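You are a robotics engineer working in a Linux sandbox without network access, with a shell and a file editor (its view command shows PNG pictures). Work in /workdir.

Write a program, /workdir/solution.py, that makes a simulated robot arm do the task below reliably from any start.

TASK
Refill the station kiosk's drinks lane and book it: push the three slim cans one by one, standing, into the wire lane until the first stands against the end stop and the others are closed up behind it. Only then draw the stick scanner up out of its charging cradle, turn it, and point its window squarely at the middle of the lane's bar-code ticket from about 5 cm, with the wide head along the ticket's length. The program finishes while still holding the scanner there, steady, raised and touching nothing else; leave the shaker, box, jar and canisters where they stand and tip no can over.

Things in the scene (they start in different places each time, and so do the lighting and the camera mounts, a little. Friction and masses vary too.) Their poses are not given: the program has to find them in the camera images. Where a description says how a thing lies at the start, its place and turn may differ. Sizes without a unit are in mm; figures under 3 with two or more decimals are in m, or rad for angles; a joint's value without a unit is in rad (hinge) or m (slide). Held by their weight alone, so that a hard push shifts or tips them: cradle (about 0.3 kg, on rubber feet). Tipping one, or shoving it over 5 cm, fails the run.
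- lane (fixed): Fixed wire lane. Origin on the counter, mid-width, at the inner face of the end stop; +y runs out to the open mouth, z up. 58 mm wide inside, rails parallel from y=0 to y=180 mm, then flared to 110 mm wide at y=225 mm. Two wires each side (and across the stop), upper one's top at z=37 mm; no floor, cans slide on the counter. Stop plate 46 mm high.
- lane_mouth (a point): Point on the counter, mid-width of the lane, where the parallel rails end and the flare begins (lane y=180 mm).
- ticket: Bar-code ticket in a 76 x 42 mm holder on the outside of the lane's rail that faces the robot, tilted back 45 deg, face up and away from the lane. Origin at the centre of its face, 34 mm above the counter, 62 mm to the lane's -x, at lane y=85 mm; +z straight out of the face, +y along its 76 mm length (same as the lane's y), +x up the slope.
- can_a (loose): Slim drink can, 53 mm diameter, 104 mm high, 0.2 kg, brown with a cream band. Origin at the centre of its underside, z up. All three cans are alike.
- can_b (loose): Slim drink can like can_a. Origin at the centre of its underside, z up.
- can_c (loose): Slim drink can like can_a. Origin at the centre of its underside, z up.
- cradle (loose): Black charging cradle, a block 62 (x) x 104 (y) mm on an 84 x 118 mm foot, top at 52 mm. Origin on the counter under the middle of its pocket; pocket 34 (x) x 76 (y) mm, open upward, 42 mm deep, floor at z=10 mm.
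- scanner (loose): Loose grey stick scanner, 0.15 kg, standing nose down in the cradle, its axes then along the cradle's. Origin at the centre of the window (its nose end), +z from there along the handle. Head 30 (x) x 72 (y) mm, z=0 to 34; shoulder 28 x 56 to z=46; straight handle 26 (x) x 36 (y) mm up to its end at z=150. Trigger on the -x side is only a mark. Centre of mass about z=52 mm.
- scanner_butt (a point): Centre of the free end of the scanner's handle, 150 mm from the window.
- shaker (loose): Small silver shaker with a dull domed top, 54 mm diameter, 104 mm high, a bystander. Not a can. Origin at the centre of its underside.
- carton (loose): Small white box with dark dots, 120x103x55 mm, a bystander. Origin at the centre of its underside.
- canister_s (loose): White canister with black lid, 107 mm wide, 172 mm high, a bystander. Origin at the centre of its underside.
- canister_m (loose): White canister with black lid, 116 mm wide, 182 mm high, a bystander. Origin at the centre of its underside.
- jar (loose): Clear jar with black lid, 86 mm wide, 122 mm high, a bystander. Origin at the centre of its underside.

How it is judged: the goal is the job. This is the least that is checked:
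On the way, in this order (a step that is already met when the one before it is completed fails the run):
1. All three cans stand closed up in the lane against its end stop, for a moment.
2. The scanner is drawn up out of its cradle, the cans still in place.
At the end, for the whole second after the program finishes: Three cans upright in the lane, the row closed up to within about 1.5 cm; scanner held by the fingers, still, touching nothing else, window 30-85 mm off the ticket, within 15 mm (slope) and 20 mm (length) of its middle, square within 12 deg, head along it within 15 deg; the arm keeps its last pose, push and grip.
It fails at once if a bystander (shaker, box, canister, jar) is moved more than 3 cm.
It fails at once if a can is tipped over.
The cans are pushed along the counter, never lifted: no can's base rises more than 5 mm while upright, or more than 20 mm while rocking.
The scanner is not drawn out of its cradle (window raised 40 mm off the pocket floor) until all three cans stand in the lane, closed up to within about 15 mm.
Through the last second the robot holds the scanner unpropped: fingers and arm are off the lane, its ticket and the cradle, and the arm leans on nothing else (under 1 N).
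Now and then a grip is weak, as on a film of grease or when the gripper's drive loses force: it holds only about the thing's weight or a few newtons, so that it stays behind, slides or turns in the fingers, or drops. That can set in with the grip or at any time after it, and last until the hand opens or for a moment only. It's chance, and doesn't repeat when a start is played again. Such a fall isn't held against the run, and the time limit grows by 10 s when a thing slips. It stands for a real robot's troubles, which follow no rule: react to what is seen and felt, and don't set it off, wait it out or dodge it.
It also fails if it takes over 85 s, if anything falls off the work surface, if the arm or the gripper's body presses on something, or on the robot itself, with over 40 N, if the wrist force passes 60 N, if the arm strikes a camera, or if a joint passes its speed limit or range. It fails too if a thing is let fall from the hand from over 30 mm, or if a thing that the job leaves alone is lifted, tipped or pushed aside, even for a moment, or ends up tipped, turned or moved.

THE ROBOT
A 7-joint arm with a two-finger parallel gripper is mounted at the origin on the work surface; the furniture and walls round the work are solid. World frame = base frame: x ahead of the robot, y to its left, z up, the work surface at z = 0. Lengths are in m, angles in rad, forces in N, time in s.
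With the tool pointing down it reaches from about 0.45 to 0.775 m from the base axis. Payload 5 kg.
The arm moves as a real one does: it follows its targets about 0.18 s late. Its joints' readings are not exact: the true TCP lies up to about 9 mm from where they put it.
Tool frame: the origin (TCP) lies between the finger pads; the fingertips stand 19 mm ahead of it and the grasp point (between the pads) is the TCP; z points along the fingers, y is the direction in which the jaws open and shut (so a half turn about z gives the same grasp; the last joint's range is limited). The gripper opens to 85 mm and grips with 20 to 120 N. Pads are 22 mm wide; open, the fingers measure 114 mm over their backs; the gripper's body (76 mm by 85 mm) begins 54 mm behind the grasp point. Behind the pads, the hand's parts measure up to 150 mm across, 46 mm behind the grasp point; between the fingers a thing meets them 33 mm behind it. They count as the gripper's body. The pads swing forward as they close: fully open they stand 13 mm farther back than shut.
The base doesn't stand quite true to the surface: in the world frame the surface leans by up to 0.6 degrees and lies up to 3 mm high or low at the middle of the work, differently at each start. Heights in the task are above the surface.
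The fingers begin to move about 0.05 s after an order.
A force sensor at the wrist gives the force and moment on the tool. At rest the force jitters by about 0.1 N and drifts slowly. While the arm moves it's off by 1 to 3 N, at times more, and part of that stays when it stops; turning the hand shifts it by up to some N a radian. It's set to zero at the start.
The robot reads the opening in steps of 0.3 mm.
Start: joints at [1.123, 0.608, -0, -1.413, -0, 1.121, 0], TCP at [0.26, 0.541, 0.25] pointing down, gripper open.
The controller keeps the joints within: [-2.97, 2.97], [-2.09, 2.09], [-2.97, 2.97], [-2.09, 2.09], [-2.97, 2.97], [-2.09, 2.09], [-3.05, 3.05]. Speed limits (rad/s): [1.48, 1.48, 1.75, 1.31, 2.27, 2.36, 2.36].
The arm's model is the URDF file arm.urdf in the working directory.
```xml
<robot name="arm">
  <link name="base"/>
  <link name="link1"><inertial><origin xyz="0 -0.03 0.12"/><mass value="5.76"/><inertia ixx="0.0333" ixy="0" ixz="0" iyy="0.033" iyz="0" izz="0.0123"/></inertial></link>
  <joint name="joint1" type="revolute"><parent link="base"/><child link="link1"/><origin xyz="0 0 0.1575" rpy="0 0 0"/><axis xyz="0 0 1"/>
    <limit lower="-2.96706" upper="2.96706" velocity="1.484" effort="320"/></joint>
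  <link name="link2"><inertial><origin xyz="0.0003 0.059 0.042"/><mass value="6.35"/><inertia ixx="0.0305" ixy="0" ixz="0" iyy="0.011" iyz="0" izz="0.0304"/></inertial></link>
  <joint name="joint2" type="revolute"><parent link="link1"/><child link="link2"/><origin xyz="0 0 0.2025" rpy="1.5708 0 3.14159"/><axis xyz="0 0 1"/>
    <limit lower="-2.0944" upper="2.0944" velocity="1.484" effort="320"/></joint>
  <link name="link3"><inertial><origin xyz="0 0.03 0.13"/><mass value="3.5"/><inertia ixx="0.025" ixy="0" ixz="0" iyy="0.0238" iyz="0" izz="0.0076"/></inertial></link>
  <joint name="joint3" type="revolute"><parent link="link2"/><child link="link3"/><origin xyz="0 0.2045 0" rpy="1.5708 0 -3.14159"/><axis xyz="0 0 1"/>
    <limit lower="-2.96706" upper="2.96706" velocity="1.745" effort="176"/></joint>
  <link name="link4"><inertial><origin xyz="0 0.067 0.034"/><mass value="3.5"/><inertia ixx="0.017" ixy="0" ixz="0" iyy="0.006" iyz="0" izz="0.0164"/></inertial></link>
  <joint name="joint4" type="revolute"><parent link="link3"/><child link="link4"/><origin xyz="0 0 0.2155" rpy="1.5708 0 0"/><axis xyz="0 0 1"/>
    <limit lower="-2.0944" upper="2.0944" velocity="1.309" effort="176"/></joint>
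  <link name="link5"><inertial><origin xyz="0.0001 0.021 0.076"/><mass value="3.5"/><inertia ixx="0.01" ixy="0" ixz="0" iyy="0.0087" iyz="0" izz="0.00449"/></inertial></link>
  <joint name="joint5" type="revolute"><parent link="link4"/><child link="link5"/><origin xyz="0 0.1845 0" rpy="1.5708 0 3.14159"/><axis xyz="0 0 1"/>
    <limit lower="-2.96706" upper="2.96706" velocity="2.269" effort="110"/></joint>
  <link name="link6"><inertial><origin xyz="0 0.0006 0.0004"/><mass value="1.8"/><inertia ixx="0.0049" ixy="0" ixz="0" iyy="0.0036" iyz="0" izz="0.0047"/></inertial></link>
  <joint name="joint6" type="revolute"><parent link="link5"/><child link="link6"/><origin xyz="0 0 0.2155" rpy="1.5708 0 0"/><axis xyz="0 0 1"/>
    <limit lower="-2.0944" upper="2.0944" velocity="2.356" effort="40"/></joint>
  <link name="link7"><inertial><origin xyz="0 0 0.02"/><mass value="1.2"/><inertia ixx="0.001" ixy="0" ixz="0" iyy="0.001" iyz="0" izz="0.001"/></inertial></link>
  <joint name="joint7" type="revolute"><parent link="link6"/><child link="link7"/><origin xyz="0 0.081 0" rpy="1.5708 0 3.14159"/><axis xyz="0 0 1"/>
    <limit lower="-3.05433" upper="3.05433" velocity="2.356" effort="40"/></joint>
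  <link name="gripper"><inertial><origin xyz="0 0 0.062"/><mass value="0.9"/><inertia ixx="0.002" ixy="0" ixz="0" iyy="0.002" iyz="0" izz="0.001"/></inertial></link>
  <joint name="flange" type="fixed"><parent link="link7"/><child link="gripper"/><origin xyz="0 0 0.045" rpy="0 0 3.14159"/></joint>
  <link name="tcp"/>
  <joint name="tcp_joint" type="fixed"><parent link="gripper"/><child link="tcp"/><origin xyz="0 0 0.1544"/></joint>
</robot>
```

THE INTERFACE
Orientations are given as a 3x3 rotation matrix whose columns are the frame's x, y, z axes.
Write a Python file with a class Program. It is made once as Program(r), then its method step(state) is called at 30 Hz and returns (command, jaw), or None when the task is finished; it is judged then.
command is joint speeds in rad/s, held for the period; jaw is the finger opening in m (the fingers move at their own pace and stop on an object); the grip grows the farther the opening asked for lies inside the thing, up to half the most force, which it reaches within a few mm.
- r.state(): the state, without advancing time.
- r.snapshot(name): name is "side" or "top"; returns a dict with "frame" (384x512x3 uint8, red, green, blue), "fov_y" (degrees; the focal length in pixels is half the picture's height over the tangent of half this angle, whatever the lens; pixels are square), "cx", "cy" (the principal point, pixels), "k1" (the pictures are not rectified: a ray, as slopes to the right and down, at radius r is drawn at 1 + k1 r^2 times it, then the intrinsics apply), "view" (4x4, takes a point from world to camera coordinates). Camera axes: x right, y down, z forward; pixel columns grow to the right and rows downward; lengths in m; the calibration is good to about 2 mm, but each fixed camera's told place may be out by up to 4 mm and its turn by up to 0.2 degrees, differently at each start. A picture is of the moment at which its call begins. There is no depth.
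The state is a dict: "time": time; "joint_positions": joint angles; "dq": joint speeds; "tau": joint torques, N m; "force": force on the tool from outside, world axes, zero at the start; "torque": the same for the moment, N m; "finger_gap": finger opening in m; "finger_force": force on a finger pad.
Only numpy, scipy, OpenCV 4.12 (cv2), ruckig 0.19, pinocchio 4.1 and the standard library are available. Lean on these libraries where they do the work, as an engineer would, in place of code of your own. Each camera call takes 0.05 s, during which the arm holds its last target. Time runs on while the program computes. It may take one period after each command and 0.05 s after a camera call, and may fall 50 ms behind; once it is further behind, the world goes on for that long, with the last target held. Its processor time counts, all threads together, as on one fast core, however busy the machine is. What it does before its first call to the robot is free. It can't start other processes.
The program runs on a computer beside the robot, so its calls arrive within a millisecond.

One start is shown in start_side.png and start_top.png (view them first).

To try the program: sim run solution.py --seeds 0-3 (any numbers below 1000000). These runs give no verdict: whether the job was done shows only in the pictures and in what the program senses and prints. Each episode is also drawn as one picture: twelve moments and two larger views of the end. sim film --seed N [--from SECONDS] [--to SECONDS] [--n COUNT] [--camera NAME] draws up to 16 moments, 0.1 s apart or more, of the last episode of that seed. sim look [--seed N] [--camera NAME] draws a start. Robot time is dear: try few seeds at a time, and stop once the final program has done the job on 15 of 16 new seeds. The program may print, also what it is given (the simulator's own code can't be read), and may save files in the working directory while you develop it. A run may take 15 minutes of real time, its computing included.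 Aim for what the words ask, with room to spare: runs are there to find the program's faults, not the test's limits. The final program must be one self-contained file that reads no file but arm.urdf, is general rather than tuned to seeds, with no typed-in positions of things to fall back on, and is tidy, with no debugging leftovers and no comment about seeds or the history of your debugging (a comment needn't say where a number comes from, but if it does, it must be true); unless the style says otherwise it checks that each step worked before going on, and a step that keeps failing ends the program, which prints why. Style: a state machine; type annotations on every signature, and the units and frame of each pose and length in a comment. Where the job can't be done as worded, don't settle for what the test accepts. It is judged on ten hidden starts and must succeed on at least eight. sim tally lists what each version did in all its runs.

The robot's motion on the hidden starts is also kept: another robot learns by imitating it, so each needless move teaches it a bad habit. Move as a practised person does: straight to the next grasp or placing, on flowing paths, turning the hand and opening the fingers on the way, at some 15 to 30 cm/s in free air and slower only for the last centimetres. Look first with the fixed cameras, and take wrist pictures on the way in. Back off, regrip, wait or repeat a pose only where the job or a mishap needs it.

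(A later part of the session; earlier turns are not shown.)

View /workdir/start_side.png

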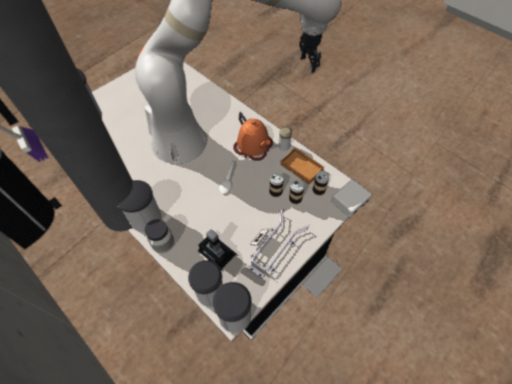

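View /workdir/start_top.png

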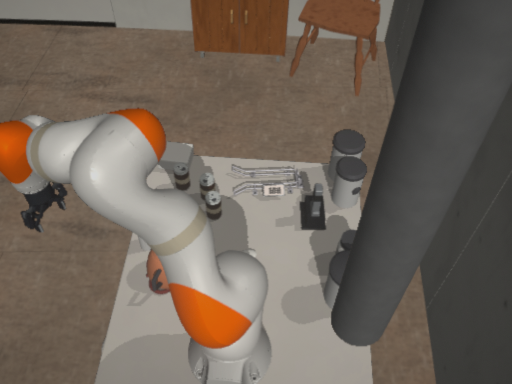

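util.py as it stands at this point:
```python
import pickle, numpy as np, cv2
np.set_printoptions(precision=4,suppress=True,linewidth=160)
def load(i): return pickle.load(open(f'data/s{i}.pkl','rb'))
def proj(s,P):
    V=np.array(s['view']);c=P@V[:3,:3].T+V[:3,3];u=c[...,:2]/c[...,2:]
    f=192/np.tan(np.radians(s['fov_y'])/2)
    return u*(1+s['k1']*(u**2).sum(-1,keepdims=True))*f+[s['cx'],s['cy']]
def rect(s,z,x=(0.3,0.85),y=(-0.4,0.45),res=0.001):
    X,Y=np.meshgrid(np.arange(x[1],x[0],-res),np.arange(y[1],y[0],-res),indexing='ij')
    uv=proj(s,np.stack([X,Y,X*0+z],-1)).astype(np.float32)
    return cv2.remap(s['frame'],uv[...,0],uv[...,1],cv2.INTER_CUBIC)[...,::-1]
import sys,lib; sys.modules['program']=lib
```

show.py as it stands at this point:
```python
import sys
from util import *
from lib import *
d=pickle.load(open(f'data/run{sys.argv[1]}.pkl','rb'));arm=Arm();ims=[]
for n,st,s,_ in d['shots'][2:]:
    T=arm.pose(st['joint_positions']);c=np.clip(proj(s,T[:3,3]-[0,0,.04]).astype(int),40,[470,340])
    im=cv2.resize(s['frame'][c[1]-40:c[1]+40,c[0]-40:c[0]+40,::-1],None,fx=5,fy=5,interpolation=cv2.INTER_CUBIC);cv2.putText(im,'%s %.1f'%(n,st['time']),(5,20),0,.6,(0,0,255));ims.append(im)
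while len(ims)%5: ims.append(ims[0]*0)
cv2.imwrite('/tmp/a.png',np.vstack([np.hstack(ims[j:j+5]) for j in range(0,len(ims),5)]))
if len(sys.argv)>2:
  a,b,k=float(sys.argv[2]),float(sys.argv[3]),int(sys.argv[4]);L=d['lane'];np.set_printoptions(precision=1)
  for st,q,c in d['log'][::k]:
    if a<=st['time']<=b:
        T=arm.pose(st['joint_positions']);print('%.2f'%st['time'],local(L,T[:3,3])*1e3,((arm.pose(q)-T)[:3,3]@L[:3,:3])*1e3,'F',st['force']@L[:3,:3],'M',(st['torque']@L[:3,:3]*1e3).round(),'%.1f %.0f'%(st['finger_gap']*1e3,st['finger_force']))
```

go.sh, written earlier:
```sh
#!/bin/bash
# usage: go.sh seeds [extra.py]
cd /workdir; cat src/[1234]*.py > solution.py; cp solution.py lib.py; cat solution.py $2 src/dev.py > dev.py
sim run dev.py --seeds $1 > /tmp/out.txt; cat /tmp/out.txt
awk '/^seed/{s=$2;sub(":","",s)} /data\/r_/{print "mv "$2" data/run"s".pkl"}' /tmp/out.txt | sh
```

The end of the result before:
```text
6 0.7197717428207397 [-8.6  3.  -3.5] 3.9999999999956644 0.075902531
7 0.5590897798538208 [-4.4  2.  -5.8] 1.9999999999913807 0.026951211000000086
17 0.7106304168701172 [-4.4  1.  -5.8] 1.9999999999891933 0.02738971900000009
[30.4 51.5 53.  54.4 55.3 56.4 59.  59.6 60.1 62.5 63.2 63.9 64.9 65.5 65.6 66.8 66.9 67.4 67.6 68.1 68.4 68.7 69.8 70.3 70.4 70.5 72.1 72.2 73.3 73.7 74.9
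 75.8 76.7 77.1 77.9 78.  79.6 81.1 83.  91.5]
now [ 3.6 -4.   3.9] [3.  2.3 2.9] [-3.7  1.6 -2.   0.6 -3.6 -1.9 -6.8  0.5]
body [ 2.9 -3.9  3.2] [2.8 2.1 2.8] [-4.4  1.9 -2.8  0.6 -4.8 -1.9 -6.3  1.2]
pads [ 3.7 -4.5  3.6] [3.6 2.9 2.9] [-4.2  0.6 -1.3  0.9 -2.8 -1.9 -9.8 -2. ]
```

```bash
cd /workdir; cat > src/touch.py <<'E'


_Q = Program
class Program(_Q):
    def check_aim(s):
        r = yield from super().check_aim()
        if r is Step.DONE:
            n = (s.lane @ TICKET)[:3, 2]; p0 = s.hand()[:3, 3]; f0 = s.state['force'].copy()
            yield from s.follow([s.target._replace(pose=shift(-0.03 * n) @ s.target.pose, speed=.08), s.target._replace(pose=shift(-0.07 * n) @ s.target.pose, speed=.015)], lambda: (s.state['force'] - f0) @ n > 3.5)
            print('TOUCH after', (p0 - s.hand()[:3, 3]) @ n * 1e3); s.look('side')
        return r
E
bash go.sh 0,20,21 src/touch.py; cat > exp8.py <<'E'
from util import *
from lib import *
np.set_printoptions(precision=1);arm=Arm();ims=[]
for i,k in ((6,-1),(7,-1),(17,-1),(0,-2),(20,-2),(21,-2)):
    d=pickle.load(open(f'data/run{i}.pkl','rb'));n,st,s,_=d['shots'][k];v=View(s,d['corrections'][n]);h=as_read(arm.pose(st['joint_positions']),-d['error']);e=h@np.linalg.inv(d['hold'])
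    sc=np.vstack([np.linalg.inv(d['hold'])@SCANNER,[block(.08,.09,-.2,-.06)]])
    g=refine([v],lambda eye:outline(finger_blocks(.036),eye,sc),h,flat(.002));e2=g.pose@np.linalg.inv(d['hold'])
    f=find_held_scanner(v,g.pose,e2,d['cradle']);print(i,'%.2f'%g.score,(g.pose-h)[:3,3]*1e3,'%.2f'%f.score,local(e2,f.pose[:3,3])*1e3,np.degrees(angle_between(e,f.pose)).round())
    if k==-2:
      for kk in(-2,-1):
        s=d['shots'][kk][2];c=proj(s,place(d['lane'],np.array([-.12,.085,.08]))).astype(int)
        ims.append(cv2.resize(s['frame'][c[1]-50:c[1]+40,c[0]-45:c[0]+45,::-1],None,fx=6,fy=6,interpolation=cv2.INTER_CUBIC))
cv2.imwrite('/tmp/a.png',np.vstack([np.hstack(ims[::2]),np.hstack(ims[1::2])]))
E
python exp8.py
```

View /tmp/a.png

```text
seed 0: ran (28.5 s, 0.62 s of it while the program computed)
  peaks (forces smoothed over 0.04 s; joint_speed as a share of its limit): {'wrist_N': 31.83, 'joint_speed': 0.78}
  printed:
    error [ 6.7 -1.   4.5]
    error [ 6.9 -4.4  4.5]
    row 0.20 [ 2.6 -1.9]; row 0.11 [ 1.9 -0.4]; 11.7 s: a can is not in its place in the lane; going to FIND_CANS.
    row 0.18 [1.9 1.1]; row 0.65 [ 0.4 -3.8]; row 0.74 [ 1.9 -1.5]; held 0.63 [-8.6  1.  -3.5] 4 deg
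    TOUCH after 51.596939743666205
    Done: the lane is full and the scanner is aimed at its ticket.
    knocks ['10.3s 8N', '17.8s 9N', '19.7s 8N', '22.4s 9N', '27.1s 29N']
    27.1 data/r_3074914.pkl
seed 20: ran (38.28 s, 0.89 s of it while the program computed)
  peaks (forces smoothed over 0.04 s; joint_speed as a share of its limit): {'wrist_N': 25.1, 'joint_speed': 0.84}
  printed:
    error [ 0.8 -4.2  7.5]
    error [ 1.2 -1.6  7.5]
    row 0.53 [1.1 0.8]; row 0.40 [5.2 8.6]; 11.4 s: a can is not in its place in the lane; going to FIND_CANS.
    row -0.05 [-9.   8.6]; 18.3 s: a can is not in its place in the lane; going to FIND_CANS.
    row 0.41 [5.6 7.9]; 25.6 s: a can is not in its place in the lane; going to FIND_CANS.
    row 0.40 [5.6 7.9]; 31.3 s: a can is not in its place in the lane; going to FIND_CANS.
    row 0.41 [5.6 7.9]; Giving up in CHECK_ROW: a can is not in its place in the lane, again and again.
    knocks ['10.0s 9N', '18.2s 33N', '25.6s 8N']
    36.9 data/r_3599424.pkl
seed 21: ran (26.86 s, 0.62 s of it while the program computed)
  peaks (forces smoothed over 0.04 s; joint_speed as a share of its limit): {'wrist_N': 44.98, 'joint_speed': 0.81}
  printed:
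    error [ 5.  -2.3  5.5]
    error [ 5.3 -3.4  5.5]
    row 0.59 [1.1 0.4]; row 0.51 [0.4 2.3]; row 0.69 [1.1 1.1]; row 0.48 [2.2 0.7]; row 0.63 [-0.   1.9]; row 0.65 [1.5 1.9]; held 0.53 [-0.  3.  0.] 0 deg
    TOUCH after 53.96253969807333
    Done: the lane is full and the scanner is aimed at its ticket.
    knocks ['16.8s 8N', '20.7s 9N', '25.5s 42N']
    25.5 data/r_3068920.pkl
seed 0 drawn, picture: /workdir/pics/film_48_0.png
seed 20 drawn, picture: /workdir/pics/film_48_20.png
seed 21 drawn, picture: /workdir/pics/film_48_21.png
3 run
6 0.49 [-1.9  1.1 -0.3] 0.73 [-8.9  3.  -7.5] 4.0
7 0.41 [-2.3 -0.8 -0.4] 0.56 [ 0.  3. -8.] 0.0
17 0.46 [-1.2 -4.  -0.1] 0.69 [ 4.3  3.  -4. ] 2.0
0 0.63 [-1.2 -3.4 -0.1] 0.60 [ 0.  3. -2.] 0.0
20 0.48 [-6.  5. -0.] 0.46 [ -0.   3. -42.] 0.0
21 0.53 [-3.3 -2.6  0. ] 0.35 [8.3 3.  0.1] 4.0
```

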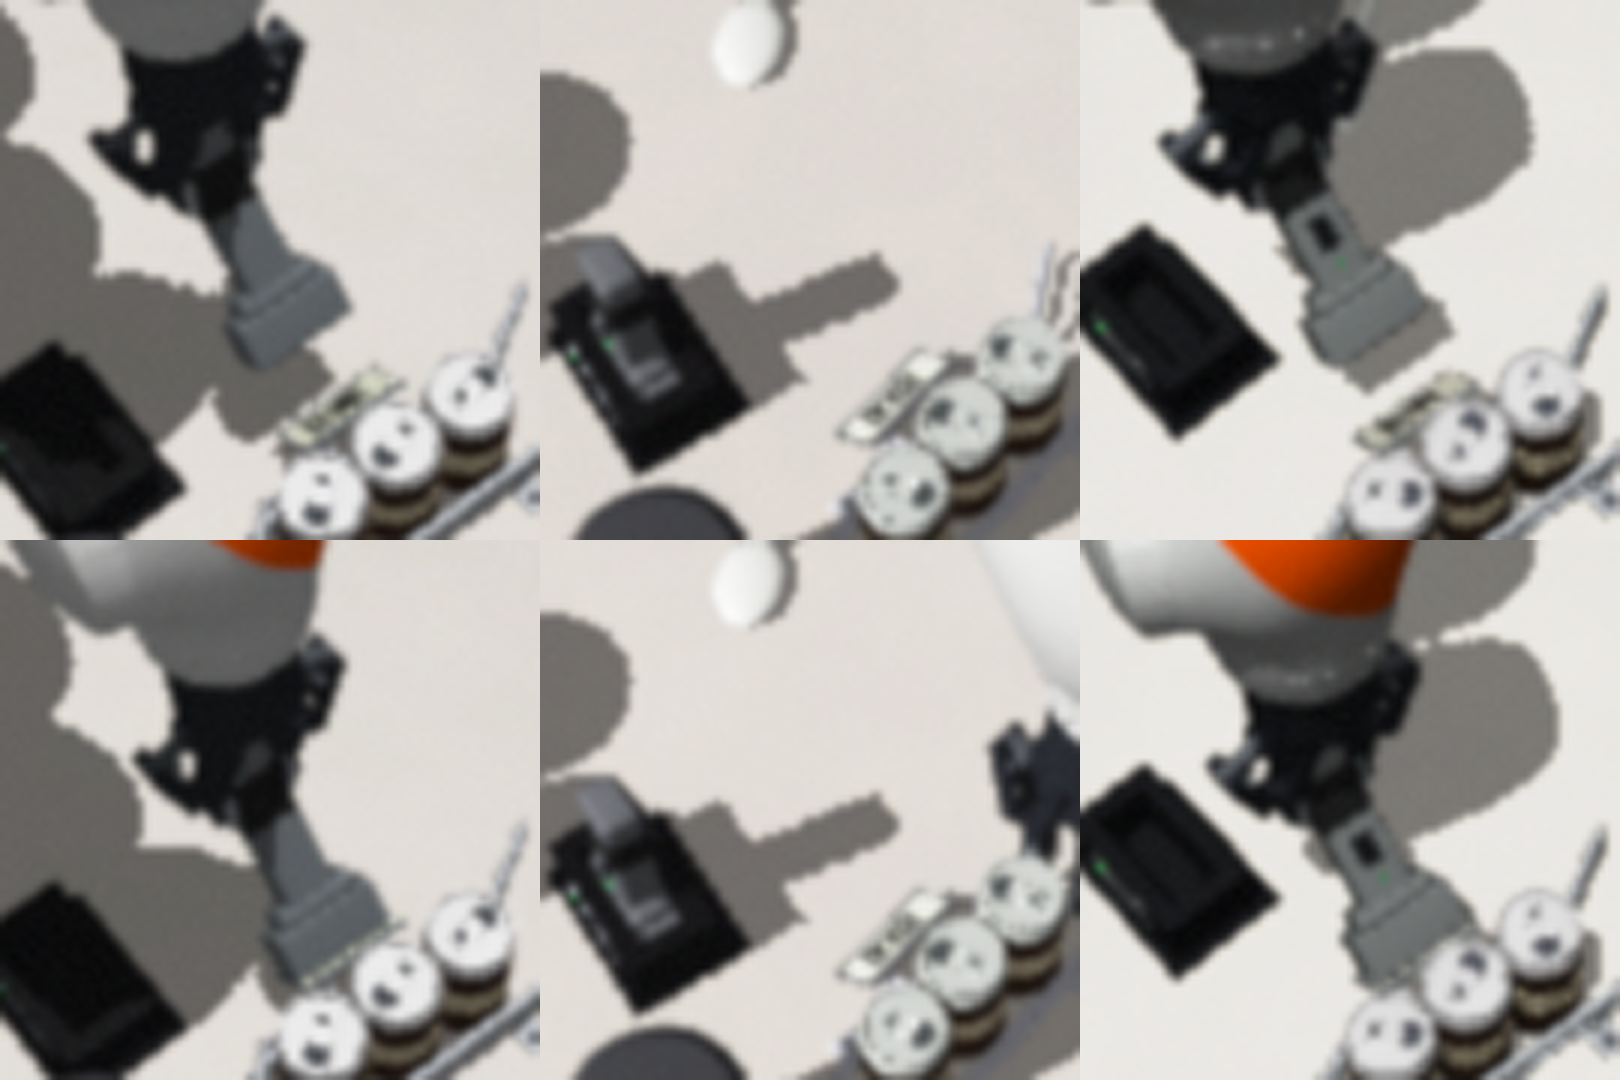

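```bash
cd /workdir; python show.py 20 17.3 18.5 1; python show.py 20 9.6 10.4 1; python show.py 21 16.5 17.1 1; python - <<'E'
from util import *
from lib import *
ims=[]
for i,k in((0,3),(0,4),(20,3),(20,4),(20,5),(20,6)):
    d=pickle.load(open(f'data/run{i}.pkl','rb'));n,st,s,_=d['shots'][k]
    c=proj(s,place(d['lane'],np.array([0,.15,.08]))).astype(int)
    ims.append(cv2.resize(s['frame'][c[1]-35:c[1]+35,c[0]-35:c[0]+35,::-1],None,fx=8,fy=8,interpolation=cv2.INTER_CUBIC))
cv2.imwrite('/tmp/a.png',np.vstack([np.hstack(ims[:3]),np.hstack(ims[3:])]))
E
```

View /tmp/a.png

```text
17.30 [-197.2  321.7   94.6] [24.7 -8.5  0. ] F [-1.1 -0.9  1.6] M [ 5. 85. -9.] 40.0 0
17.33 [-193.2  320.2   94.6] [24.9 -8.2  0. ] F [-1.1 -1.9  1.3] M [ -1.  87. -29.] 40.0 0
17.37 [-189.2  318.8   94.6] [25.  -7.9 -0. ] F [-0.9 -0.7  0.9] M [-12.  90. -12.] 40.0 0
17.40 [-185.2  317.4   94.6] [25.2 -7.7 -0. ] F [-0.4 -0.7 -0.1] M [-11.  89. -12.] 40.0 0
17.43 [-181.1  316.2   94.6] [25.3 -7.5  0. ] F [-1.1 -0.7  0.9] M [ -8.  92. -14.] 40.0 0
17.47 [-177.   314.9   94.6] [25.3 -7.4 -0. ] F [-0.4 -0.2  1.1] M [-11.  70. -16.] 40.0 0
17.50 [-172.8  313.6   94.6] [25.4 -7.3 -0. ] F [-1.  -1.2  0.8] M [-12.  90.  -8.] 40.0 0
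17.53 [-168.7  312.4   94.6] [25.4 -7.2 -0. ] F [-0.9 -0.4  1.2] M [ -2.  69. -10.] 40.0 0
17.57 [-164.6  311.3   94.6] [25.4 -7.2  0. ] F [ 0.7 -0.7  1.9] M [  1.  91. -19.] 40.0 0
17.60 [-160.4  310.1   94.6] [25.4 -7.1 -0. ] F [ 0.1 -0.9  1.3] M [ 9. 86. 12.] 40.0 0
17.63 [-156.2  308.9   94.6] [25.4 -7.2  0. ] F [-0.1 -0.6  1.4] M [-4. 72. -4.] 40.0 0
17.67 [-152.1  307.8   94.6] [25.5 -7.2  0. ] F [-0.5  0.6  1.6] M [ 13.  75. -27.] 40.0 0
17.70 [-147.9  306.7   94.6] [25.4 -7.3 -0. ] F [-0.2 -0.2  0.6] M [ -4.  82. -15.] 40.0 0
17.73 [-143.7  305.5   94.6] [25.4 -7.3  0. ] F [-0.1 -1.1  1.1] M [ 11.  79. -11.] 40.0 0
17.77 [-139.5  304.3   94.6] [25.4 -7.4  0. ] F [-1.  -0.4  1.5] M [12. 88. -8.] 40.0 0
17.80 [-135.4  303.2   94.6] [25.3 -7.5  0. ] F [-1.2  0.6  1. ] M [-8. 74.  7.] 40.0 0
17.83 [-131.2  302.    94.6] [25.3 -7.6 -0. ] F [-0.3  0.4  0.2] M [ 9. 78.  7.] 40.0 0
17.87 [-127.1  300.8   94.6] [25.3 -7.8  0. ] F [ 0.7  0.  -0.5] M [ 6. 86. -5.] 40.0 0
17.90 [-122.9  299.6   94.6] [25.2 -7.9  0. ] F [-0.5  0.2 -0.3] M [ 15.  72. -17.] 40.0 0
17.93 [-118.8  298.4   94.6] [25.2 -8.1  0. ] F [ 0.1 -0.2  0.4] M [-2. 77. -7.] 40.0 0
17.97 [-114.6  297.1   94.6] [25.1 -8.2 -0. ] F [-0.3 -0.3  1.9] M [11. 73. -6.] 40.0 0
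18.00 [-110.5  295.9   94.6] [25.1 -8.4  0. ] F [-0.4  0.2  1. ] M [  4.  71. -18.] 40.0 0
18.03 [-106.4  294.5   94.6] [25.  -8.6  0. ] F [-1.2 -0.9  0.6] M [ 13.  61. -13.] 40.0 0
18.07 [-102.3  293.2   94.6] [24.9 -8.9  0. ] F [-1.9 -1.4  0.8] M [ 17.  79. -13.] 40.0 0
18.10 [-98.1 291.9  94.6] [24.7 -9.1 -0. ] F [-0.9 -0.6  1.2] M [-5. 84. -7.] 40.0 0
18.13 [-94.  290.5  94.6] [24.6 -9.3 -0. ] F [-1.6 -0.9  1.7] M [ 28.  81. -10.] 40.0 0
18.17 [-90.  289.1  94.6] [24.4 -9.6 -0.1] F [-8.5  4.8 10.4] M [1083. 1629. -252.] 40.0 5
18.20 [-86.5 288.   94.6] [ 9.  -3.5 -0. ] F [-18.7  15.8  22.3] M [2674. 3759. -506.] 40.0 12
18.23 [-82.7 287.   94.7] [-3.8  1.1 -0. ] F [-11.7  12.   15.5] M [1872. 2351. -302.] 40.0 8
18.27 [-78.8 285.4  94.8] [-7.8  2.6 -0.1] F [2.3 0.9 4.2] M [393. 185. -73.] 40.0 2
18.30 [-76.9 284.4  94.7] [-9.6  3.6 -0.1] F [ 5.2 -3.   0. ] M [-151. -301.  -12.] 40.0 0
18.33 [-77.8 284.5  94.6] [-8.8  3.5  0.1] F [ 1.8 -1.4 -0.3] M [-65. -97.  -8.] 40.0 0
18.42 [-82.1 286.3  94.5] [-4.4  1.9  0.2] F [-2.  -0.5 -0.1] M [-42. 109.   2.] 40.0 0
18.45 [-83.3 286.8  94.6] [-3.2  1.8  0.5] F [-0.9 -0.3  0.4] M [ -3.  33. -18.] 40.0 0
18.48 [-84.2 287.2  94.7] [-2.3  2.2  1. ] F [-1.1 -0.5  0.5] M [0. 4. 8.] 40.0 0
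9.62 [ -6.  312.   94.6] [  2.1 -23.9  -0.7] F [-0.3 -0.3  1. ] M [ 71. -14.   6.] 40.0 0
9.65 [ -5.6 307.8  94.5] [  2.  -23.2  -1. ] F [-1.2 -0.7  0.8] M [66. -5. -5.] 40.0 0
9.68 [ -5.3 303.8  94.5] [  1.9 -22.4  -1.2] F [ 0.1 -0.6  1.6] M [ 55. -29.   2.] 40.0 0
9.72 [ -5.  299.8  94.3] [  1.9 -21.5  -1.4] F [-0.5 -1.5  1.7] M [58. -3. -0.] 40.0 0
9.75 [ -4.7 295.9  94. ] [  1.9 -20.6  -1.5] F [-0.  -0.4  1.4] M [ 79. -21.   8.] 40.0 0
9.78 [ -4.4 292.3  93.8] [  1.9 -19.9  -1.6] F [-1.7 -0.7  1.6] M [ 89. -17. -10.] 40.0 0
9.82 [ -4.2 288.7  93.5] [  1.9 -19.1  -1.5] F [-0.6  0.4  2. ] M [115.   2.   5.] 39.6 1
9.85 [ -4.1 285.3  93.1] [  2.  -18.4  -1.4] F [-0.7 -0.3  1.9] M [141.   2.  -1.] 39.6 1
9.88 [ -3.9 282.1  92.8] [  2.  -17.9  -1.3] F [-0.3 -0.1  2.4] M [201.  15. -10.] 39.0 2
9.92 [ -3.7 279.   92.4] [  2.1 -17.4  -1.3] F [0.7 0.5 3.7] M [243.   2. -15.] 38.7 3
9.95 [ -3.4 276.1  92.2] [  2.1 -17.   -1.5] F [0.5 1.7 3.9] M [257. -17.  -5.] 37.8 5
9.98 [ -3.1 273.3  91.9] [  2.  -16.6  -1.8] F [-1.   3.   8.7] M [292.  66. -20.] 36.9 10
10.02 [ -2.8 270.5  91.7] [  1.9 -16.3  -2.4] F [ 0.2  0.8 -0.3] M [265.  20. -10.] 35.4 1
10.05 [ -2.5 267.7  91.3] [  1.8 -15.8  -3.1] F [0.3 1.4 0.2] M [282.  16.  12.] 34.2 1
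10.08 [ -2.3 265.1  91. ] [  1.8 -15.4  -4. ] F [-0.6  1.9  1.7] M [374.  30. -16.] 32.6 2
10.12 [ -1.9 262.6  90.6] [  1.7 -15.   -4.9] F [-0.6  0.1 -0.2] M [333.  14.  -9.] 31.1 1
10.15 [ -1.6 260.   90.1] [  1.5 -14.6  -5.9] F [-1.1  1.3  0.1] M [318.  29.   3.] 29.9 1
10.18 [ -1.4 257.5  89.3] [  1.5 -14.2  -6.8] F [-0.1  1.3  0.6] M [353.  19.   7.] 28.7 1
10.22 [ -1.  255.1  88.6] [  1.3 -14.   -7.6] F [-0.2  1.1  0.7] M [352.  12.  -1.] 28.1 0
10.25 [ -0.7 252.8  87.6] [  1.2 -13.9  -8. ] F [-0.2  0.8  0.8] M [349.   6.  -3.] 27.1 0
10.28 [ -0.5 250.5  86.4] [  1.1 -13.7  -8.2] F [0.1 0.6 1.1] M [356.  -4.   4.] 26.8 0
10.32 [ -0.3 248.2  85.2] [  1.  -13.7  -8.2] F [ 0.1 -0.   0.8] M [357. -12.  14.] 26.5 0
10.35 [ -0.1 245.9  83.9] [  1.  -13.8  -7.8] F [-0.3 -0.3  1.4] M [354.   5.  -7.] 26.2 0
10.38 [  0.1 243.7  82.5] [  0.9 -14.   -7.2] F [ 0.1 -0.5  1.6] M [361. -11.  12.] 26.2 0
16.51 [  5.5 168.7  72.3] [-0.2 -2.2 -0.1] F [0.6 1.7 1.7] M [ 501. -137.   45.] 25.9 1
16.54 [  5.5 168.4  72.3] [-0.1 -2.3 -0.1] F [0.7 1.7 1.7] M [ 482. -132.   52.] 25.9 1
16.57 [  5.5 168.   72.3] [-0.2 -2.2 -0.1] F [0.9 1.5 1.9] M [ 504. -148.   52.] 25.9 1
16.61 [  5.5 167.6  72.3] [-0.2 -2.2 -0.1] F [0.6 1.8 1.9] M [ 510. -148.   56.] 25.9 1
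16.64 [  5.5 167.3  72.3] [-0.2 -2.2 -0.1] F [0.5 1.8 2.3] M [ 504. -131.   38.] 25.9 1
16.68 [  5.5 167.   72.3] [-0.1 -2.2 -0.1] F [0.8 2.9 2.5] M [ 699. -132.   53.] 25.9 2
16.71 [  5.5 166.7  72.3] [0. 0. 0.] F [0.6 4.3 3.1] M [ 980. -108.   34.] 25.9 2
16.74 [  5.6 166.5  72.4] [-0.   0.2 -0. ] F [0.4 6.2 3.9] M [1283.  -92.   42.] 25.9 3
16.77 [  5.6 166.4  72.4] [-0.1  0.3 -0. ] F [0.3 7.1 4.1] M [1494.  -46.   28.] 25.9 3
16.81 [  5.6 166.4  72.4] [-0.1  0.3 -0.1] F [-0.   6.7  3.9] M [1363.  -22.   -2.] 25.9 3
16.84 [  5.6 166.6  72.4] [-0.1  0.1 -0. ] F [0.1 5.8 3.3] M [1159.   -4.   13.] 25.9 3
16.93 [  5.6 166.7  72.4] [-0.1  0.2  0.1] F [-0.   4.2  2.8] M [883.  -2.  -6.] 25.9 2
16.96 [  5.6 166.8  72.4] [-0.1  0.5  0.3] F [-0.   3.7  2.6] M [813.  -6.   7.] 25.9 2
16.99 [  5.6 166.9  72.4] [-0.1  1.2  0.9] F [0.2 3.4 2.6] M [779. -12. -14.] 25.9 2
17.02 [  5.7 167.   72.4] [-0.1  2.3  1.9] F [0.1 3.1 2.2] M [731. -28.   3.] 25.9 2
17.06 [  5.6 167.   72.5] [-0.1  3.8  3.5] F [0.3 2.5 1.6] M [646. -56.  12.] 25.9 1
17.09 [  5.6 167.2  72.7] [-0.1  5.6  5.8] F [0.4 1.4 0.3] M [537. -75.  33.] 25.9 1
```

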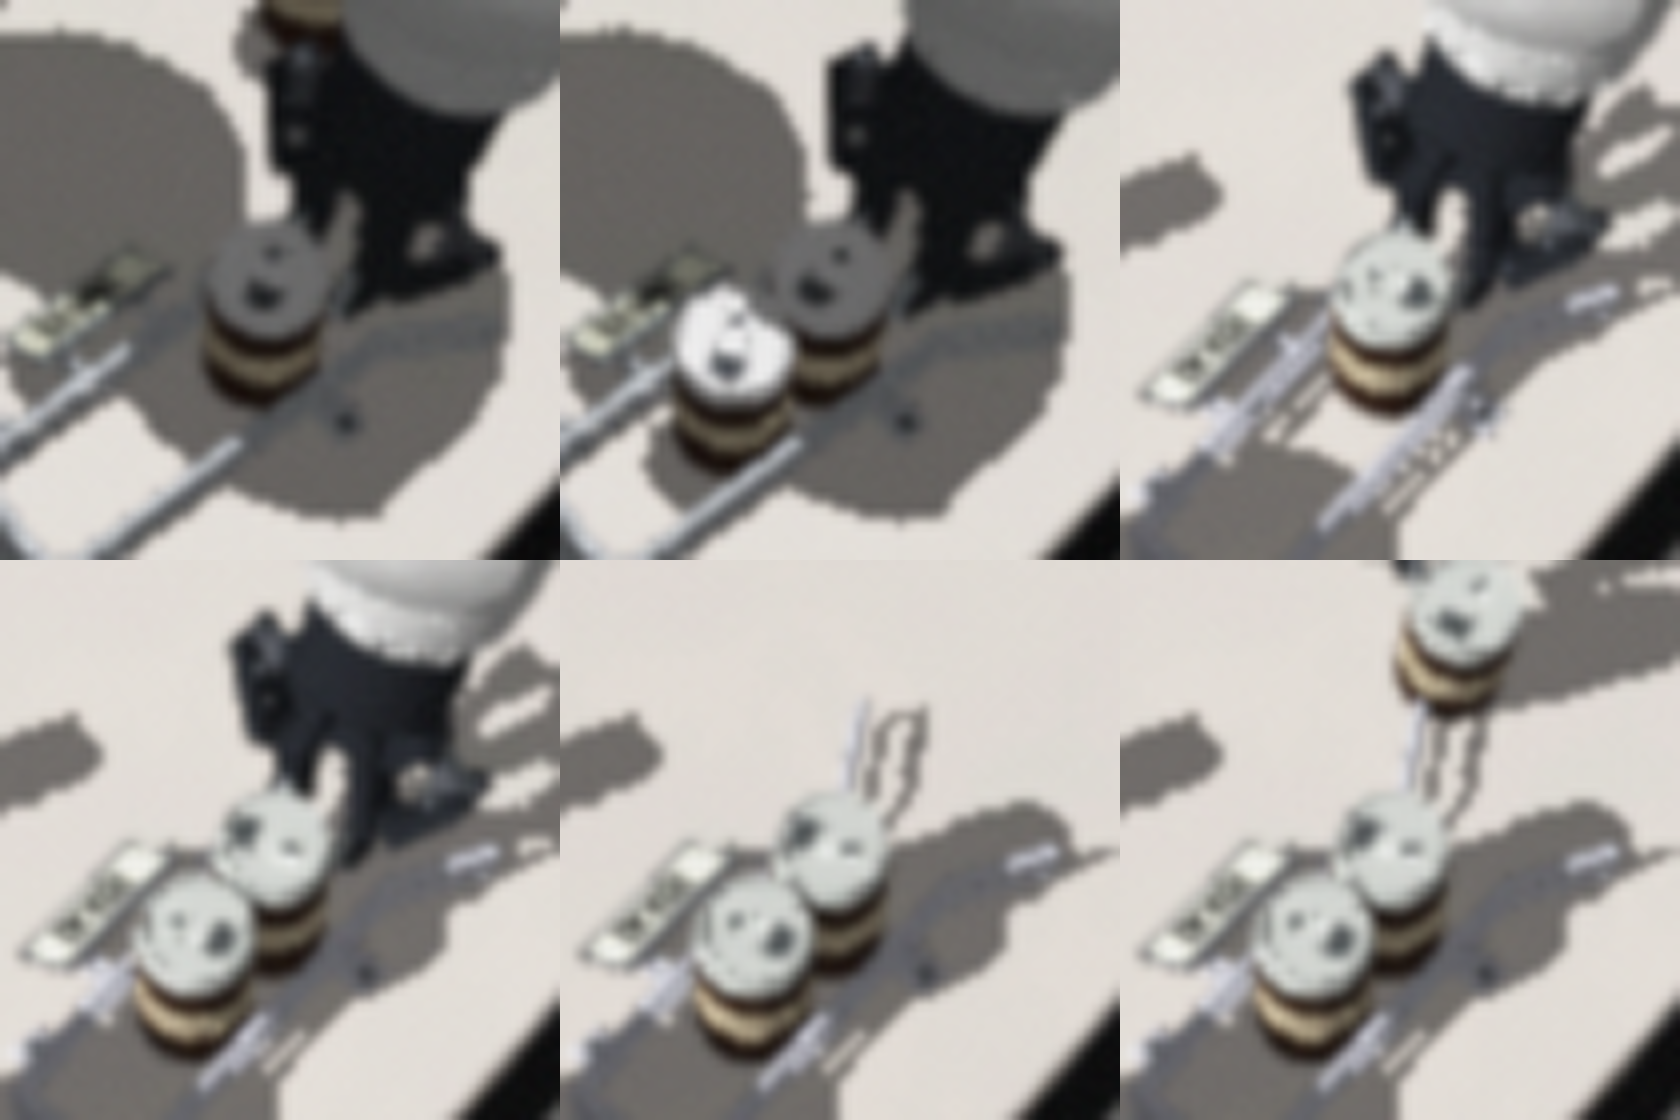

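```bash
cd /workdir; sim film --seed 20 --from 17.9 --to 18.5 --n 6 --camera side | tee /tmp/o; cp $(grep -o '/workdir.*png' /tmp/o) /tmp/b.png; python - <<'E'
from util import *
from lib import *
np.set_printoptions(precision=1);arm=Arm()
for i in (20,0,21,6,7,17):
  d=pickle.load(open(f'data/run{i}.pkl','rb'));L=d['lane']
  for n,st,s,_ in d['shots'][2:]:
    v=View(s,d['corrections'][n]);h=as_read(arm.pose(st['joint_positions']),-d['error'])
    print(i,'%.1f'%st['time'],local(L,h[:3,3])*1e3,[(round(f.score,2),(local(L,f.pose[:3,3])[:2]*1e3).round(1).tolist()) for f in find_cans(v)])
d=pickle.load(open(f'data/run20.pkl','rb'))
cv2.imwrite('/tmp/a.png',np.hstack([rect(d['shots'][k][2],0,x=(.48,.72),y=(-.08,.16),res=.0004) for k in(5,6,7)]))
E
```

View /tmp/a.png

View /tmp/b.png

```text
picture: /workdir/pics/part_0_20.png
20 4.5 [ -3.6 263.3  83.5] [(0.54, [-2.1, 227.3]), (0.48, [-211.3, 344.3]), (0.35, [-237.0, 373.3])]
20 5.8 [  0.1 177.3  66.8] [(0.51, [0.3, 138.5]), (0.3, [-211.8, 344.5]), (0.23, [-73.3, 73.2])]
20 11.4 [  0.2 177.4  66.8] [(0.52, [0.0, 85.5]), (0.34, [0.1, 140.7]), (0.3, [-211.8, 344.5])]
20 13.8 [-124.1  560.7  250.9] [(0.51, [-0.0, 85.0]), (0.48, [-211.1, 344.3]), (0.34, [-237.0, 373.3])]
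20 18.3 [-79.  286.1  87.1] [(0.51, [-0.0, 85.0]), (0.32, [0.6, 140.0]), (0.26, [-55.8, 255.6])]
20 20.6 [-127.6  562.9  250.8] [(0.51, [-0.0, 85.0]), (0.48, [-57.5, 259.9]), (0.32, [0.6, 140.0])]
20 25.6 [  0.4 172.5  66.9] [(0.39, [1.1, 28.9]), (0.39, [-1.0, 83.2]), (0.33, [1.0, 137.0])]
20 28.1 [-125.5  562.6  250.8] [(0.4, [0.9, 28.7]), (0.39, [-1.0, 83.2]), (0.29, [1.3, 137.2])]
20 31.3 [  0.2 172.9  66.8] [(0.38, [-1.0, 83.0]), (0.37, [1.1, 28.7]), (0.33, [1.0, 137.0])]
20 33.7 [-125.3  562.4  250.8] [(0.39, [-1.0, 83.2]), (0.38, [1.1, 28.9]), (0.29, [1.0, 137.0])]
20 36.9 [  0.2 172.9  66.8] [(0.39, [-1.0, 83.2]), (0.37, [1.4, 28.9]), (0.33, [1.0, 136.7])]
0 4.8 [-12.3 266.4  83.1] [(0.37, [-5.5, 230.4]), (0.33, [-124.2, 272.4]), (0.29, [29.5, -1.0])]
0 6.2 [  0.  177.1  66.8] [(0.31, [0.1, 137.8]), (0.3, [-125.6, 272.0]), (0.27, [29.3, 32.8])]
0 11.7 [  0.1 177.3  66.8] [(0.48, [-0.3, 84.0]), (0.34, [29.5, -1.0]), (0.24, [-0.1, 138.8])]
0 14.0 [-172.   520.2  250.9] [(0.47, [0.1, 83.3]), (0.4, [-103.2, 371.5]), (0.34, [29.5, -1.0])]
0 19.8 [  0.2 170.2  66.9] [(0.44, [-0.2, 25.7]), (0.42, [-1.4, 76.0]), (0.27, [0.7, 133.3])]
0 24.9 [-179.8   84.9  155.4] [(0.44, [-0.2, 25.7]), (0.39, [-0.8, 77.1]), (0.3, [0.0, 132.7])]
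0 27.1 [-143.6   84.9  118.7] [(0.45, [-0.2, 25.9]), (0.39, [-1.2, 76.5]), (0.3, [0.1, 132.5])]
21 4.5 [ -7.9 265.4  83.1] [(0.56, [-3.1, 229.2]), (0.42, [-122.1, 306.7]), (0.36, [2.9, 409.4])]
21 5.9 [  0.1 177.1  66.8] [(0.48, [-0.4, 138.6]), (0.41, [3.9, 409.6]), (0.27, [30.3, 10.9])]
21 10.9 [  0.1 177.4  66.8] [(0.48, [-1.0, 86.0]), (0.41, [3.9, 409.3]), (0.34, [-0.5, 141.2])]
21 16.8 [  0.3 170.   66.9] [(0.4, [-0.6, 27.9]), (0.4, [-0.4, 81.3]), (0.37, [0.4, 133.2])]
21 23.1 [-179.5   84.9  155.5] [(0.4, [-0.6, 27.9]), (0.4, [-0.5, 81.5]), (0.32, [0.3, 132.2])]
21 25.5 [-141.7   85.2  117. ] [(0.4, [-0.7, 81.5]), (0.4, [-0.6, 27.9]), (0.32, [0.8, 132.3])]
6 4.8 [-26.6 259.2  80. ] [(0.58, [-12.8, 228.7]), (0.34, [-232.4, 286.8]), (0.27, [-260.7, 318.7])]
6 6.2 [  0.  177.1  64.7] [(0.55, [0.2, 138.8]), (0.36, [-232.2, 287.8]), (0.27, [-260.7, 319.9])]
6 11.2 [  0.1 177.2  64.8] [(0.56, [-0.4, 85.8]), (0.36, [-232.2, 287.8]), (0.34, [2.1, 141.4])]
6 18.2 [  0.6 168.6  65. ] [(0.41, [1.1, 135.1]), (0.4, [-1.4, 27.5]), (0.38, [1.3, 79.6])]
6 23.5 [-180.2   84.9  155.4] [(0.42, [-1.1, 28.0]), (0.38, [1.5, 80.3]), (0.3, [1.1, 134.1])]
7 5.0 [-18.3 259.3  79.7] [(0.54, [-110.3, 188.9]), (0.49, [-6.4, 228.1]), (0.32, [23.8, -0.7])]
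7 6.3 [  0.1 177.2  64.8] [(0.42, [-0.9, 138.5]), (0.35, [-110.9, 187.1]), (0.32, [23.8, -0.7])]
7 12.0 [  0.1 177.3  64.8] [(0.43, [-1.0, 86.1]), (0.33, [23.8, -0.7]), (0.28, [-0.7, 141.5])]
7 19.3 [  0.5 167.9  64.9] [(0.43, [10.7, 15.1]), (0.29, [-0.5, 80.6]), (0.28, [10.7, 137.9])]
7 24.1 [-180.1   84.9  155.5] [(0.42, [10.7, 15.1]), (0.32, [-0.8, 80.6]), (0.3, [-353.9, 446.0])]
17 4.8 [-23.5 256.8  80.1] [(0.6, [-10.4, 226.5]), (0.49, [-242.5, 356.8]), (0.35, [-31.4, 403.0])]
17 6.2 [  0.1 177.4  64.8] [(0.56, [-0.3, 137.3]), (0.29, [-243.5, 356.0]), (0.27, [25.1, 1.1])]
17 12.6 [  0.1 177.2  64.8] [(0.57, [-0.3, 84.3]), (0.35, [-0.0, 136.4]), (0.29, [25.1, 1.6])]
17 18.6 [  0.5 170.   64.9] [(0.41, [-0.5, 26.7]), (0.37, [1.1, 77.1]), (0.32, [2.4, 133.5])]
17 23.6 [-179.8   85.   155.4] [(0.42, [-0.3, 27.0]), (0.37, [1.0, 78.3]), (0.27, [1.9, 131.7])]
```

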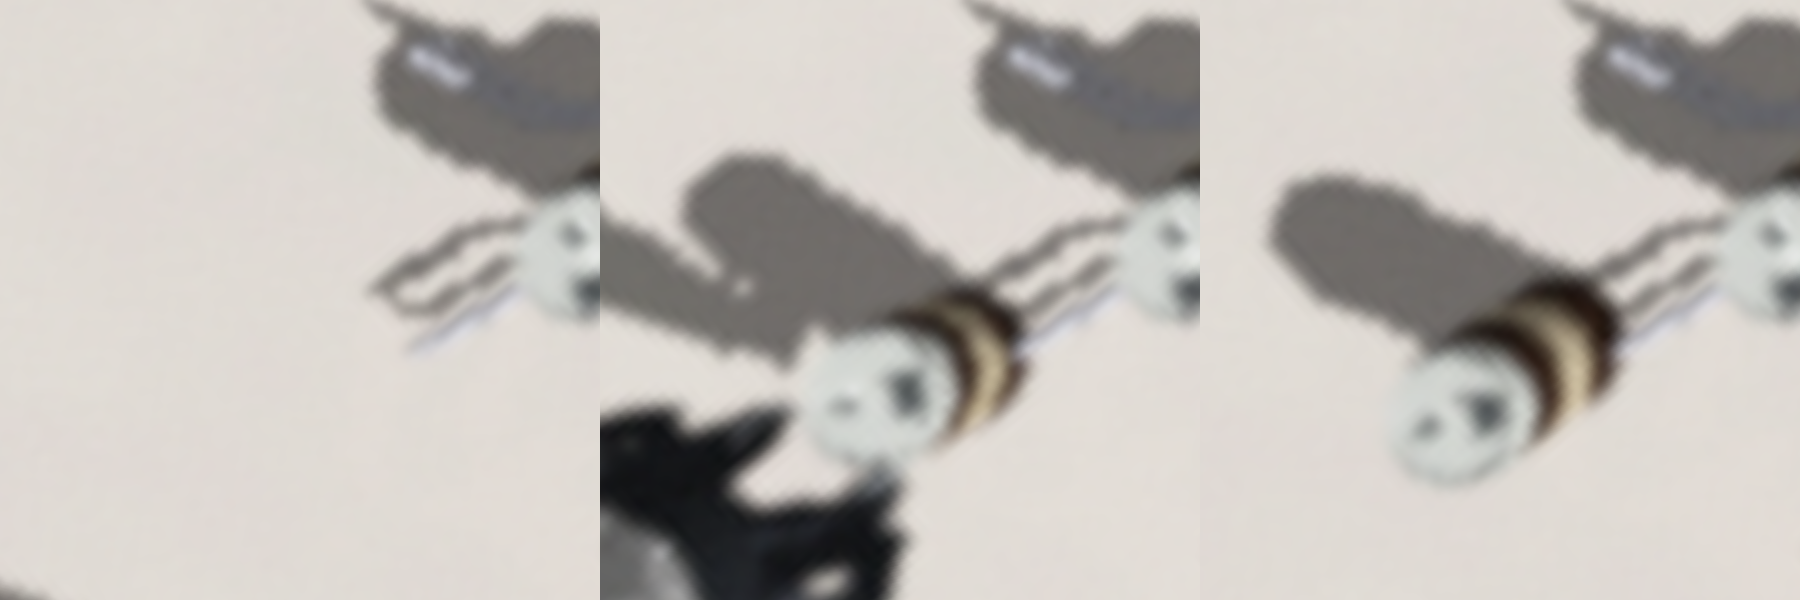

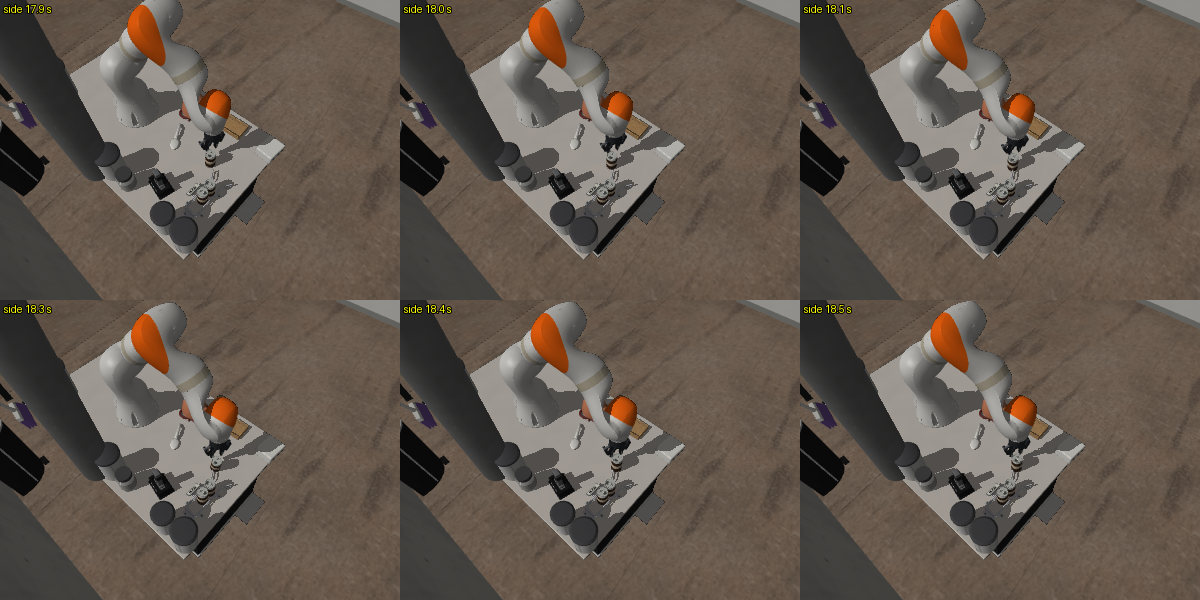

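```bash
cd /workdir; python - <<'E'
from util import *
from lib import *
np.set_printoptions(precision=1);arm=Arm()
d=pickle.load(open(f'data/run20.pkl','rb'));L=d['lane']
for st,q,c in d['log']:
    if 15.2<st['time']<17.4:
        h=np.linalg.inv(L)@as_read(arm.pose(st['joint_positions']),-d['error']);f=h[:3,0]*np.sign(h[0,0]+1e-9);R=L[:3,:3]@np.c_[f,np.cross(Z,f),Z]
        print('%.2f'%st['time'],(h[:3,3]+f*.0284)*1e3,'%.0f'%np.degrees(np.arctan2(f[1],f[0])),(st['torque']@R*1e3).round(),st['force']@R,'%.2f %.2f'%(q[3],q[6]))
E
```

```text
15.23 [-163.9  400.5  126.2] 50 [-17.  45.   1.] [-1.4 -0.4 -0.6] -1.90 -0.63
15.27 [-164.3  399.9  120.8] 50 [-43.  12.   2.] [ 0.2 -0.7 -1.2] -1.91 -0.63
15.30 [-164.7  399.4  115.7] 50 [-14.   6.  -3.] [ 0.6  0.  -0.9] -1.91 -0.63
15.33 [-165.1  399.   110.8] 50 [-21.  -3.   2.] [ 0.2 -0.2  0.4] -1.91 -0.63
15.37 [-165.4  398.6  106.3] 50 [-23.  -7.  -3.] [ 0.3 -0.3  0.3] -1.91 -0.63
15.40 [-165.9  398.1  102.3] 50 [-14. -10.   2.] [ 1.4 -1.   0.2] -1.92 -0.64
15.43 [-166.4  397.5   98.8] 50 [-27. -19. -15.] [ 1.1 -1.3 -0.4] -1.92 -0.64
15.47 [-166.9  396.9   95.9] 50 [-18.   2.  -6.] [ 0.8  0.1 -0.4] -1.93 -0.65
15.50 [-167.6  396.1   93.6] 50 [ 131. -203.  -29.] [2.1 1.1 0.7] -1.93 -0.66
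15.53 [-168.3  395.3   91.7] 50 [  82. -158.  -19.] [ 1.5  0.8 -0.1] -1.93 -0.68
15.57 [-169.2  394.4   90.4] 50 [  30. -118.  -13.] [ 1.3  0.6 -0.8] -1.94 -0.70
15.60 [-170.3  393.6   89.4] 50 [ 21. -87. -45.] [ 0.5  0.6 -0.2] -1.94 -0.73
15.63 [-171.4  392.7   88.7] 51 [ 21. -77. -20.] [ 0.4 -0.1 -0.2] -1.95 -0.77
15.67 [-172.7  392.    88.2] 51 [ 20. -59. -19.] [ 0.5 -1.  -0.3] -1.95 -0.81
15.70 [-174.1  391.5   87.9] 52 [  6. -73.   2.] [ 0.4 -0.6 -0.1] -1.95 -0.85
15.73 [-175.8  391.1   87.7] 53 [  4. -65. -10.] [-0.1 -0.1  0. ] -1.96 -0.90
15.77 [-177.6  391.    87.5] 55 [  9. -56.   4.] [ 0.2 -0.2  0.2] -1.96 -0.94
15.80 [-179.5  391.1   87.4] 56 [-15. -56.  -6.] [ 0.6 -0.1 -0. ] -1.97 -0.99
15.83 [-181.6  391.3   87.3] 58 [ 14. -47.  -7.] [ 1.4  0.3 -0.7] -1.97 -1.03
15.87 [-183.9  391.7   87.3] 60 [  1. -57.  -9.] [1.5 0.4 0.1] -1.97 -1.08
15.90 [-186.3  392.    87.2] 63 [ -7. -51. -22.] [1.9 0.6 0.8] -1.98 -1.13
15.93 [-188.7  392.4   87.2] 65 [ -5. -56. -16.] [1.6 0.8 0.3] -1.98 -1.17
15.97 [-191.3  392.8   87.2] 67 [  3. -46.   2.] [ 1.1 -0.1  0.6] -1.99 -1.22
16.00 [-193.8  393.1   87.2] 70 [ 10. -63.  -9.] [ 0.5 -0.1 -0.2] -1.99 -1.27
16.03 [-196.5  393.3   87.1] 73 [ -9. -71.  -3.] [ 0.7  0.1 -0.5] -1.99 -1.31
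16.07 [-199.   393.5   87.1] 75 [ 17. -57.  -4.] [ 1.7  1.5 -1.3] -2.00 -1.36
16.10 [-201.6  393.6   87.1] 78 [ 16. -67.  -4.] [ 1.2  1.  -0.4] -2.00 -1.41
16.13 [-204.3  393.6   87.2] 80 [ 17. -61.  -3.] [ 1.   0.1 -1. ] -2.01 -1.45
16.17 [-207.   393.5   87.1] 83 [ -6. -41.   3.] [ 1.1 -0.1 -1.2] -2.01 -1.50
16.20 [-209.6  393.3   87.1] 86 [  6. -58. -11.] [ 1.8  0.2 -0.7] -2.01 -1.55
16.23 [-212.2  393.1   87.1] 88 [ 10. -72.   4.] [ 1.7  0.3 -0.9] -2.02 -1.59
16.27 [-213.8  335.9   87.1] -89 [-2. 59. -2.] [-1.2 -0.1  0.7] -2.02 -1.64
16.30 [-213.7  335.6   87.1] -86 [ -7.  60. -35.] [-0.5 -0.2  1. ] -2.02 -1.69
16.33 [-213.7  335.3   87.1] -84 [ 5. 65.  1.] [-0.4 -1.7  1.4] -2.03 -1.74
16.37 [-213.6  335.    87.1] -81 [-8. 55. -5.] [-0.2 -0.2  0. ] -2.03 -1.79
16.40 [-213.4  334.7   87.1] -78 [-10.  75. -23.] [0.9 0.4 0.6] -2.03 -1.84
16.43 [-213.3  334.4   87.2] -76 [-20.  53. -18.] [-0.6  0.6  1.4] -2.04 -1.88
16.47 [-213.1  334.    87.1] -73 [ -9.  61. -12.] [-1.  -0.6 -0.5] -2.04 -1.93
16.50 [-213.   333.6   87.1] -70 [-16.  68. -19.] [-0.2 -0.2  0.6] -2.04 -1.98
16.53 [-212.7  333.3   87.1] -68 [-25.  58. -41.] [ 0.4 -0.8  1.1] -2.05 -2.03
16.57 [-212.5  332.9   87.1] -65 [-9. 58. -6.] [0.5 0.4 0.8] -2.05 -2.08
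16.60 [-212.2  332.6   87.2] -62 [-22.  60.  -5.] [0.3 0.  0.6] -2.05 -2.13
16.63 [-211.9  332.2   87.1] -60 [-30.  82. -18.] [-0.8  1.4  0.3] -2.05 -2.18
16.67 [-211.7  331.8   87.1] -57 [-15.  79. -13.] [-0.5  1.1  0. ] -2.05 -2.23
16.70 [-211.3  331.3   87.1] -54 [-27.  71. -16.] [-1.1  0.1  0.3] -2.05 -2.28
16.73 [-210.8  330.9   87.1] -52 [-16. 103.   2.] [-1.8  0.1  0.8] -2.05 -2.33
16.77 [-210.3  330.5   87.1] -49 [-13.  95. -21.] [-1.5 -0.3  0.4] -2.05 -2.38
16.80 [-209.7  329.9   87.1] -46 [-35.  84.  -4.] [-1.1 -0.1  1.8] -2.05 -2.43
16.83 [-208.9  329.4   87.1] -44 [-17. 102. -26.] [-1.  -0.4  0.2] -2.05 -2.48
16.87 [-207.9  328.7   87.1] -41 [-34. 128. -23.] [-0.9 -0.9 -0.1] -2.04 -2.52
16.90 [-206.7  328.    87.1] -38 [-44. 124.  -8.] [-1.2 -0.7  0.8] -2.03 -2.56
16.93 [-205.3  327.2   87.1] -36 [-51. 118. -27.] [ 0.1 -1.5  1.4] -2.03 -2.60
16.97 [-203.6  326.3   87.1] -33 [-32. 119.  -1.] [ 0.2 -1.4  0.6] -2.02 -2.63
17.00 [-201.5  325.3   87.1] -31 [-37. 131.  -9.] [-0.3 -0.4  1.1] -2.01 -2.66
17.03 [-199.2  324.2   87.1] -29 [-52. 133. -13.] [-1.7  0.5  1.9] -2.00 -2.68
17.07 [-196.5  323.1   87.1] -26 [-38. 123.  11.] [-1.5 -1.3  1.9] -1.99 -2.70
17.10 [-193.5  321.9   87.1] -25 [-39. 114.   1.] [-1.2 -0.   0.6] -1.98 -2.71
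17.13 [-190.2  320.7   87.1] -23 [-43. 118.   2.] [-1.5 -1.   0.8] -1.97 -2.72
17.17 [-186.8  319.4   87.1] -22 [-48.  93. -20.] [-1.2 -0.7  1.2] -1.95 -2.73
17.20 [-183.1  318.1   87.1] -20 [-49.  91.   4.] [-1.5 -0.5  1.6] -1.94 -2.74
17.23 [-179.4  316.9   87.1] -19 [-45.  79. -17.] [ 0.9 -0.6  0.8] -1.93 -2.74
17.27 [-175.5  315.6   87.1] -18 [-59.  81. -16.] [-0.7 -0.7  0.6] -1.92 -2.75
17.30 [-171.6  314.4   87.1] -18 [-21.  82.  -9.] [-0.8 -1.2  1.6] -1.91 -2.75
17.33 [-167.5  313.2   87.1] -17 [-27.  83. -29.] [-0.5 -2.2  1.3] -1.89 -2.75
17.37 [-163.4  311.9   87.1] -17 [-38.  83. -12.] [-0.7 -1.   0.9] -1.88 -2.75
```

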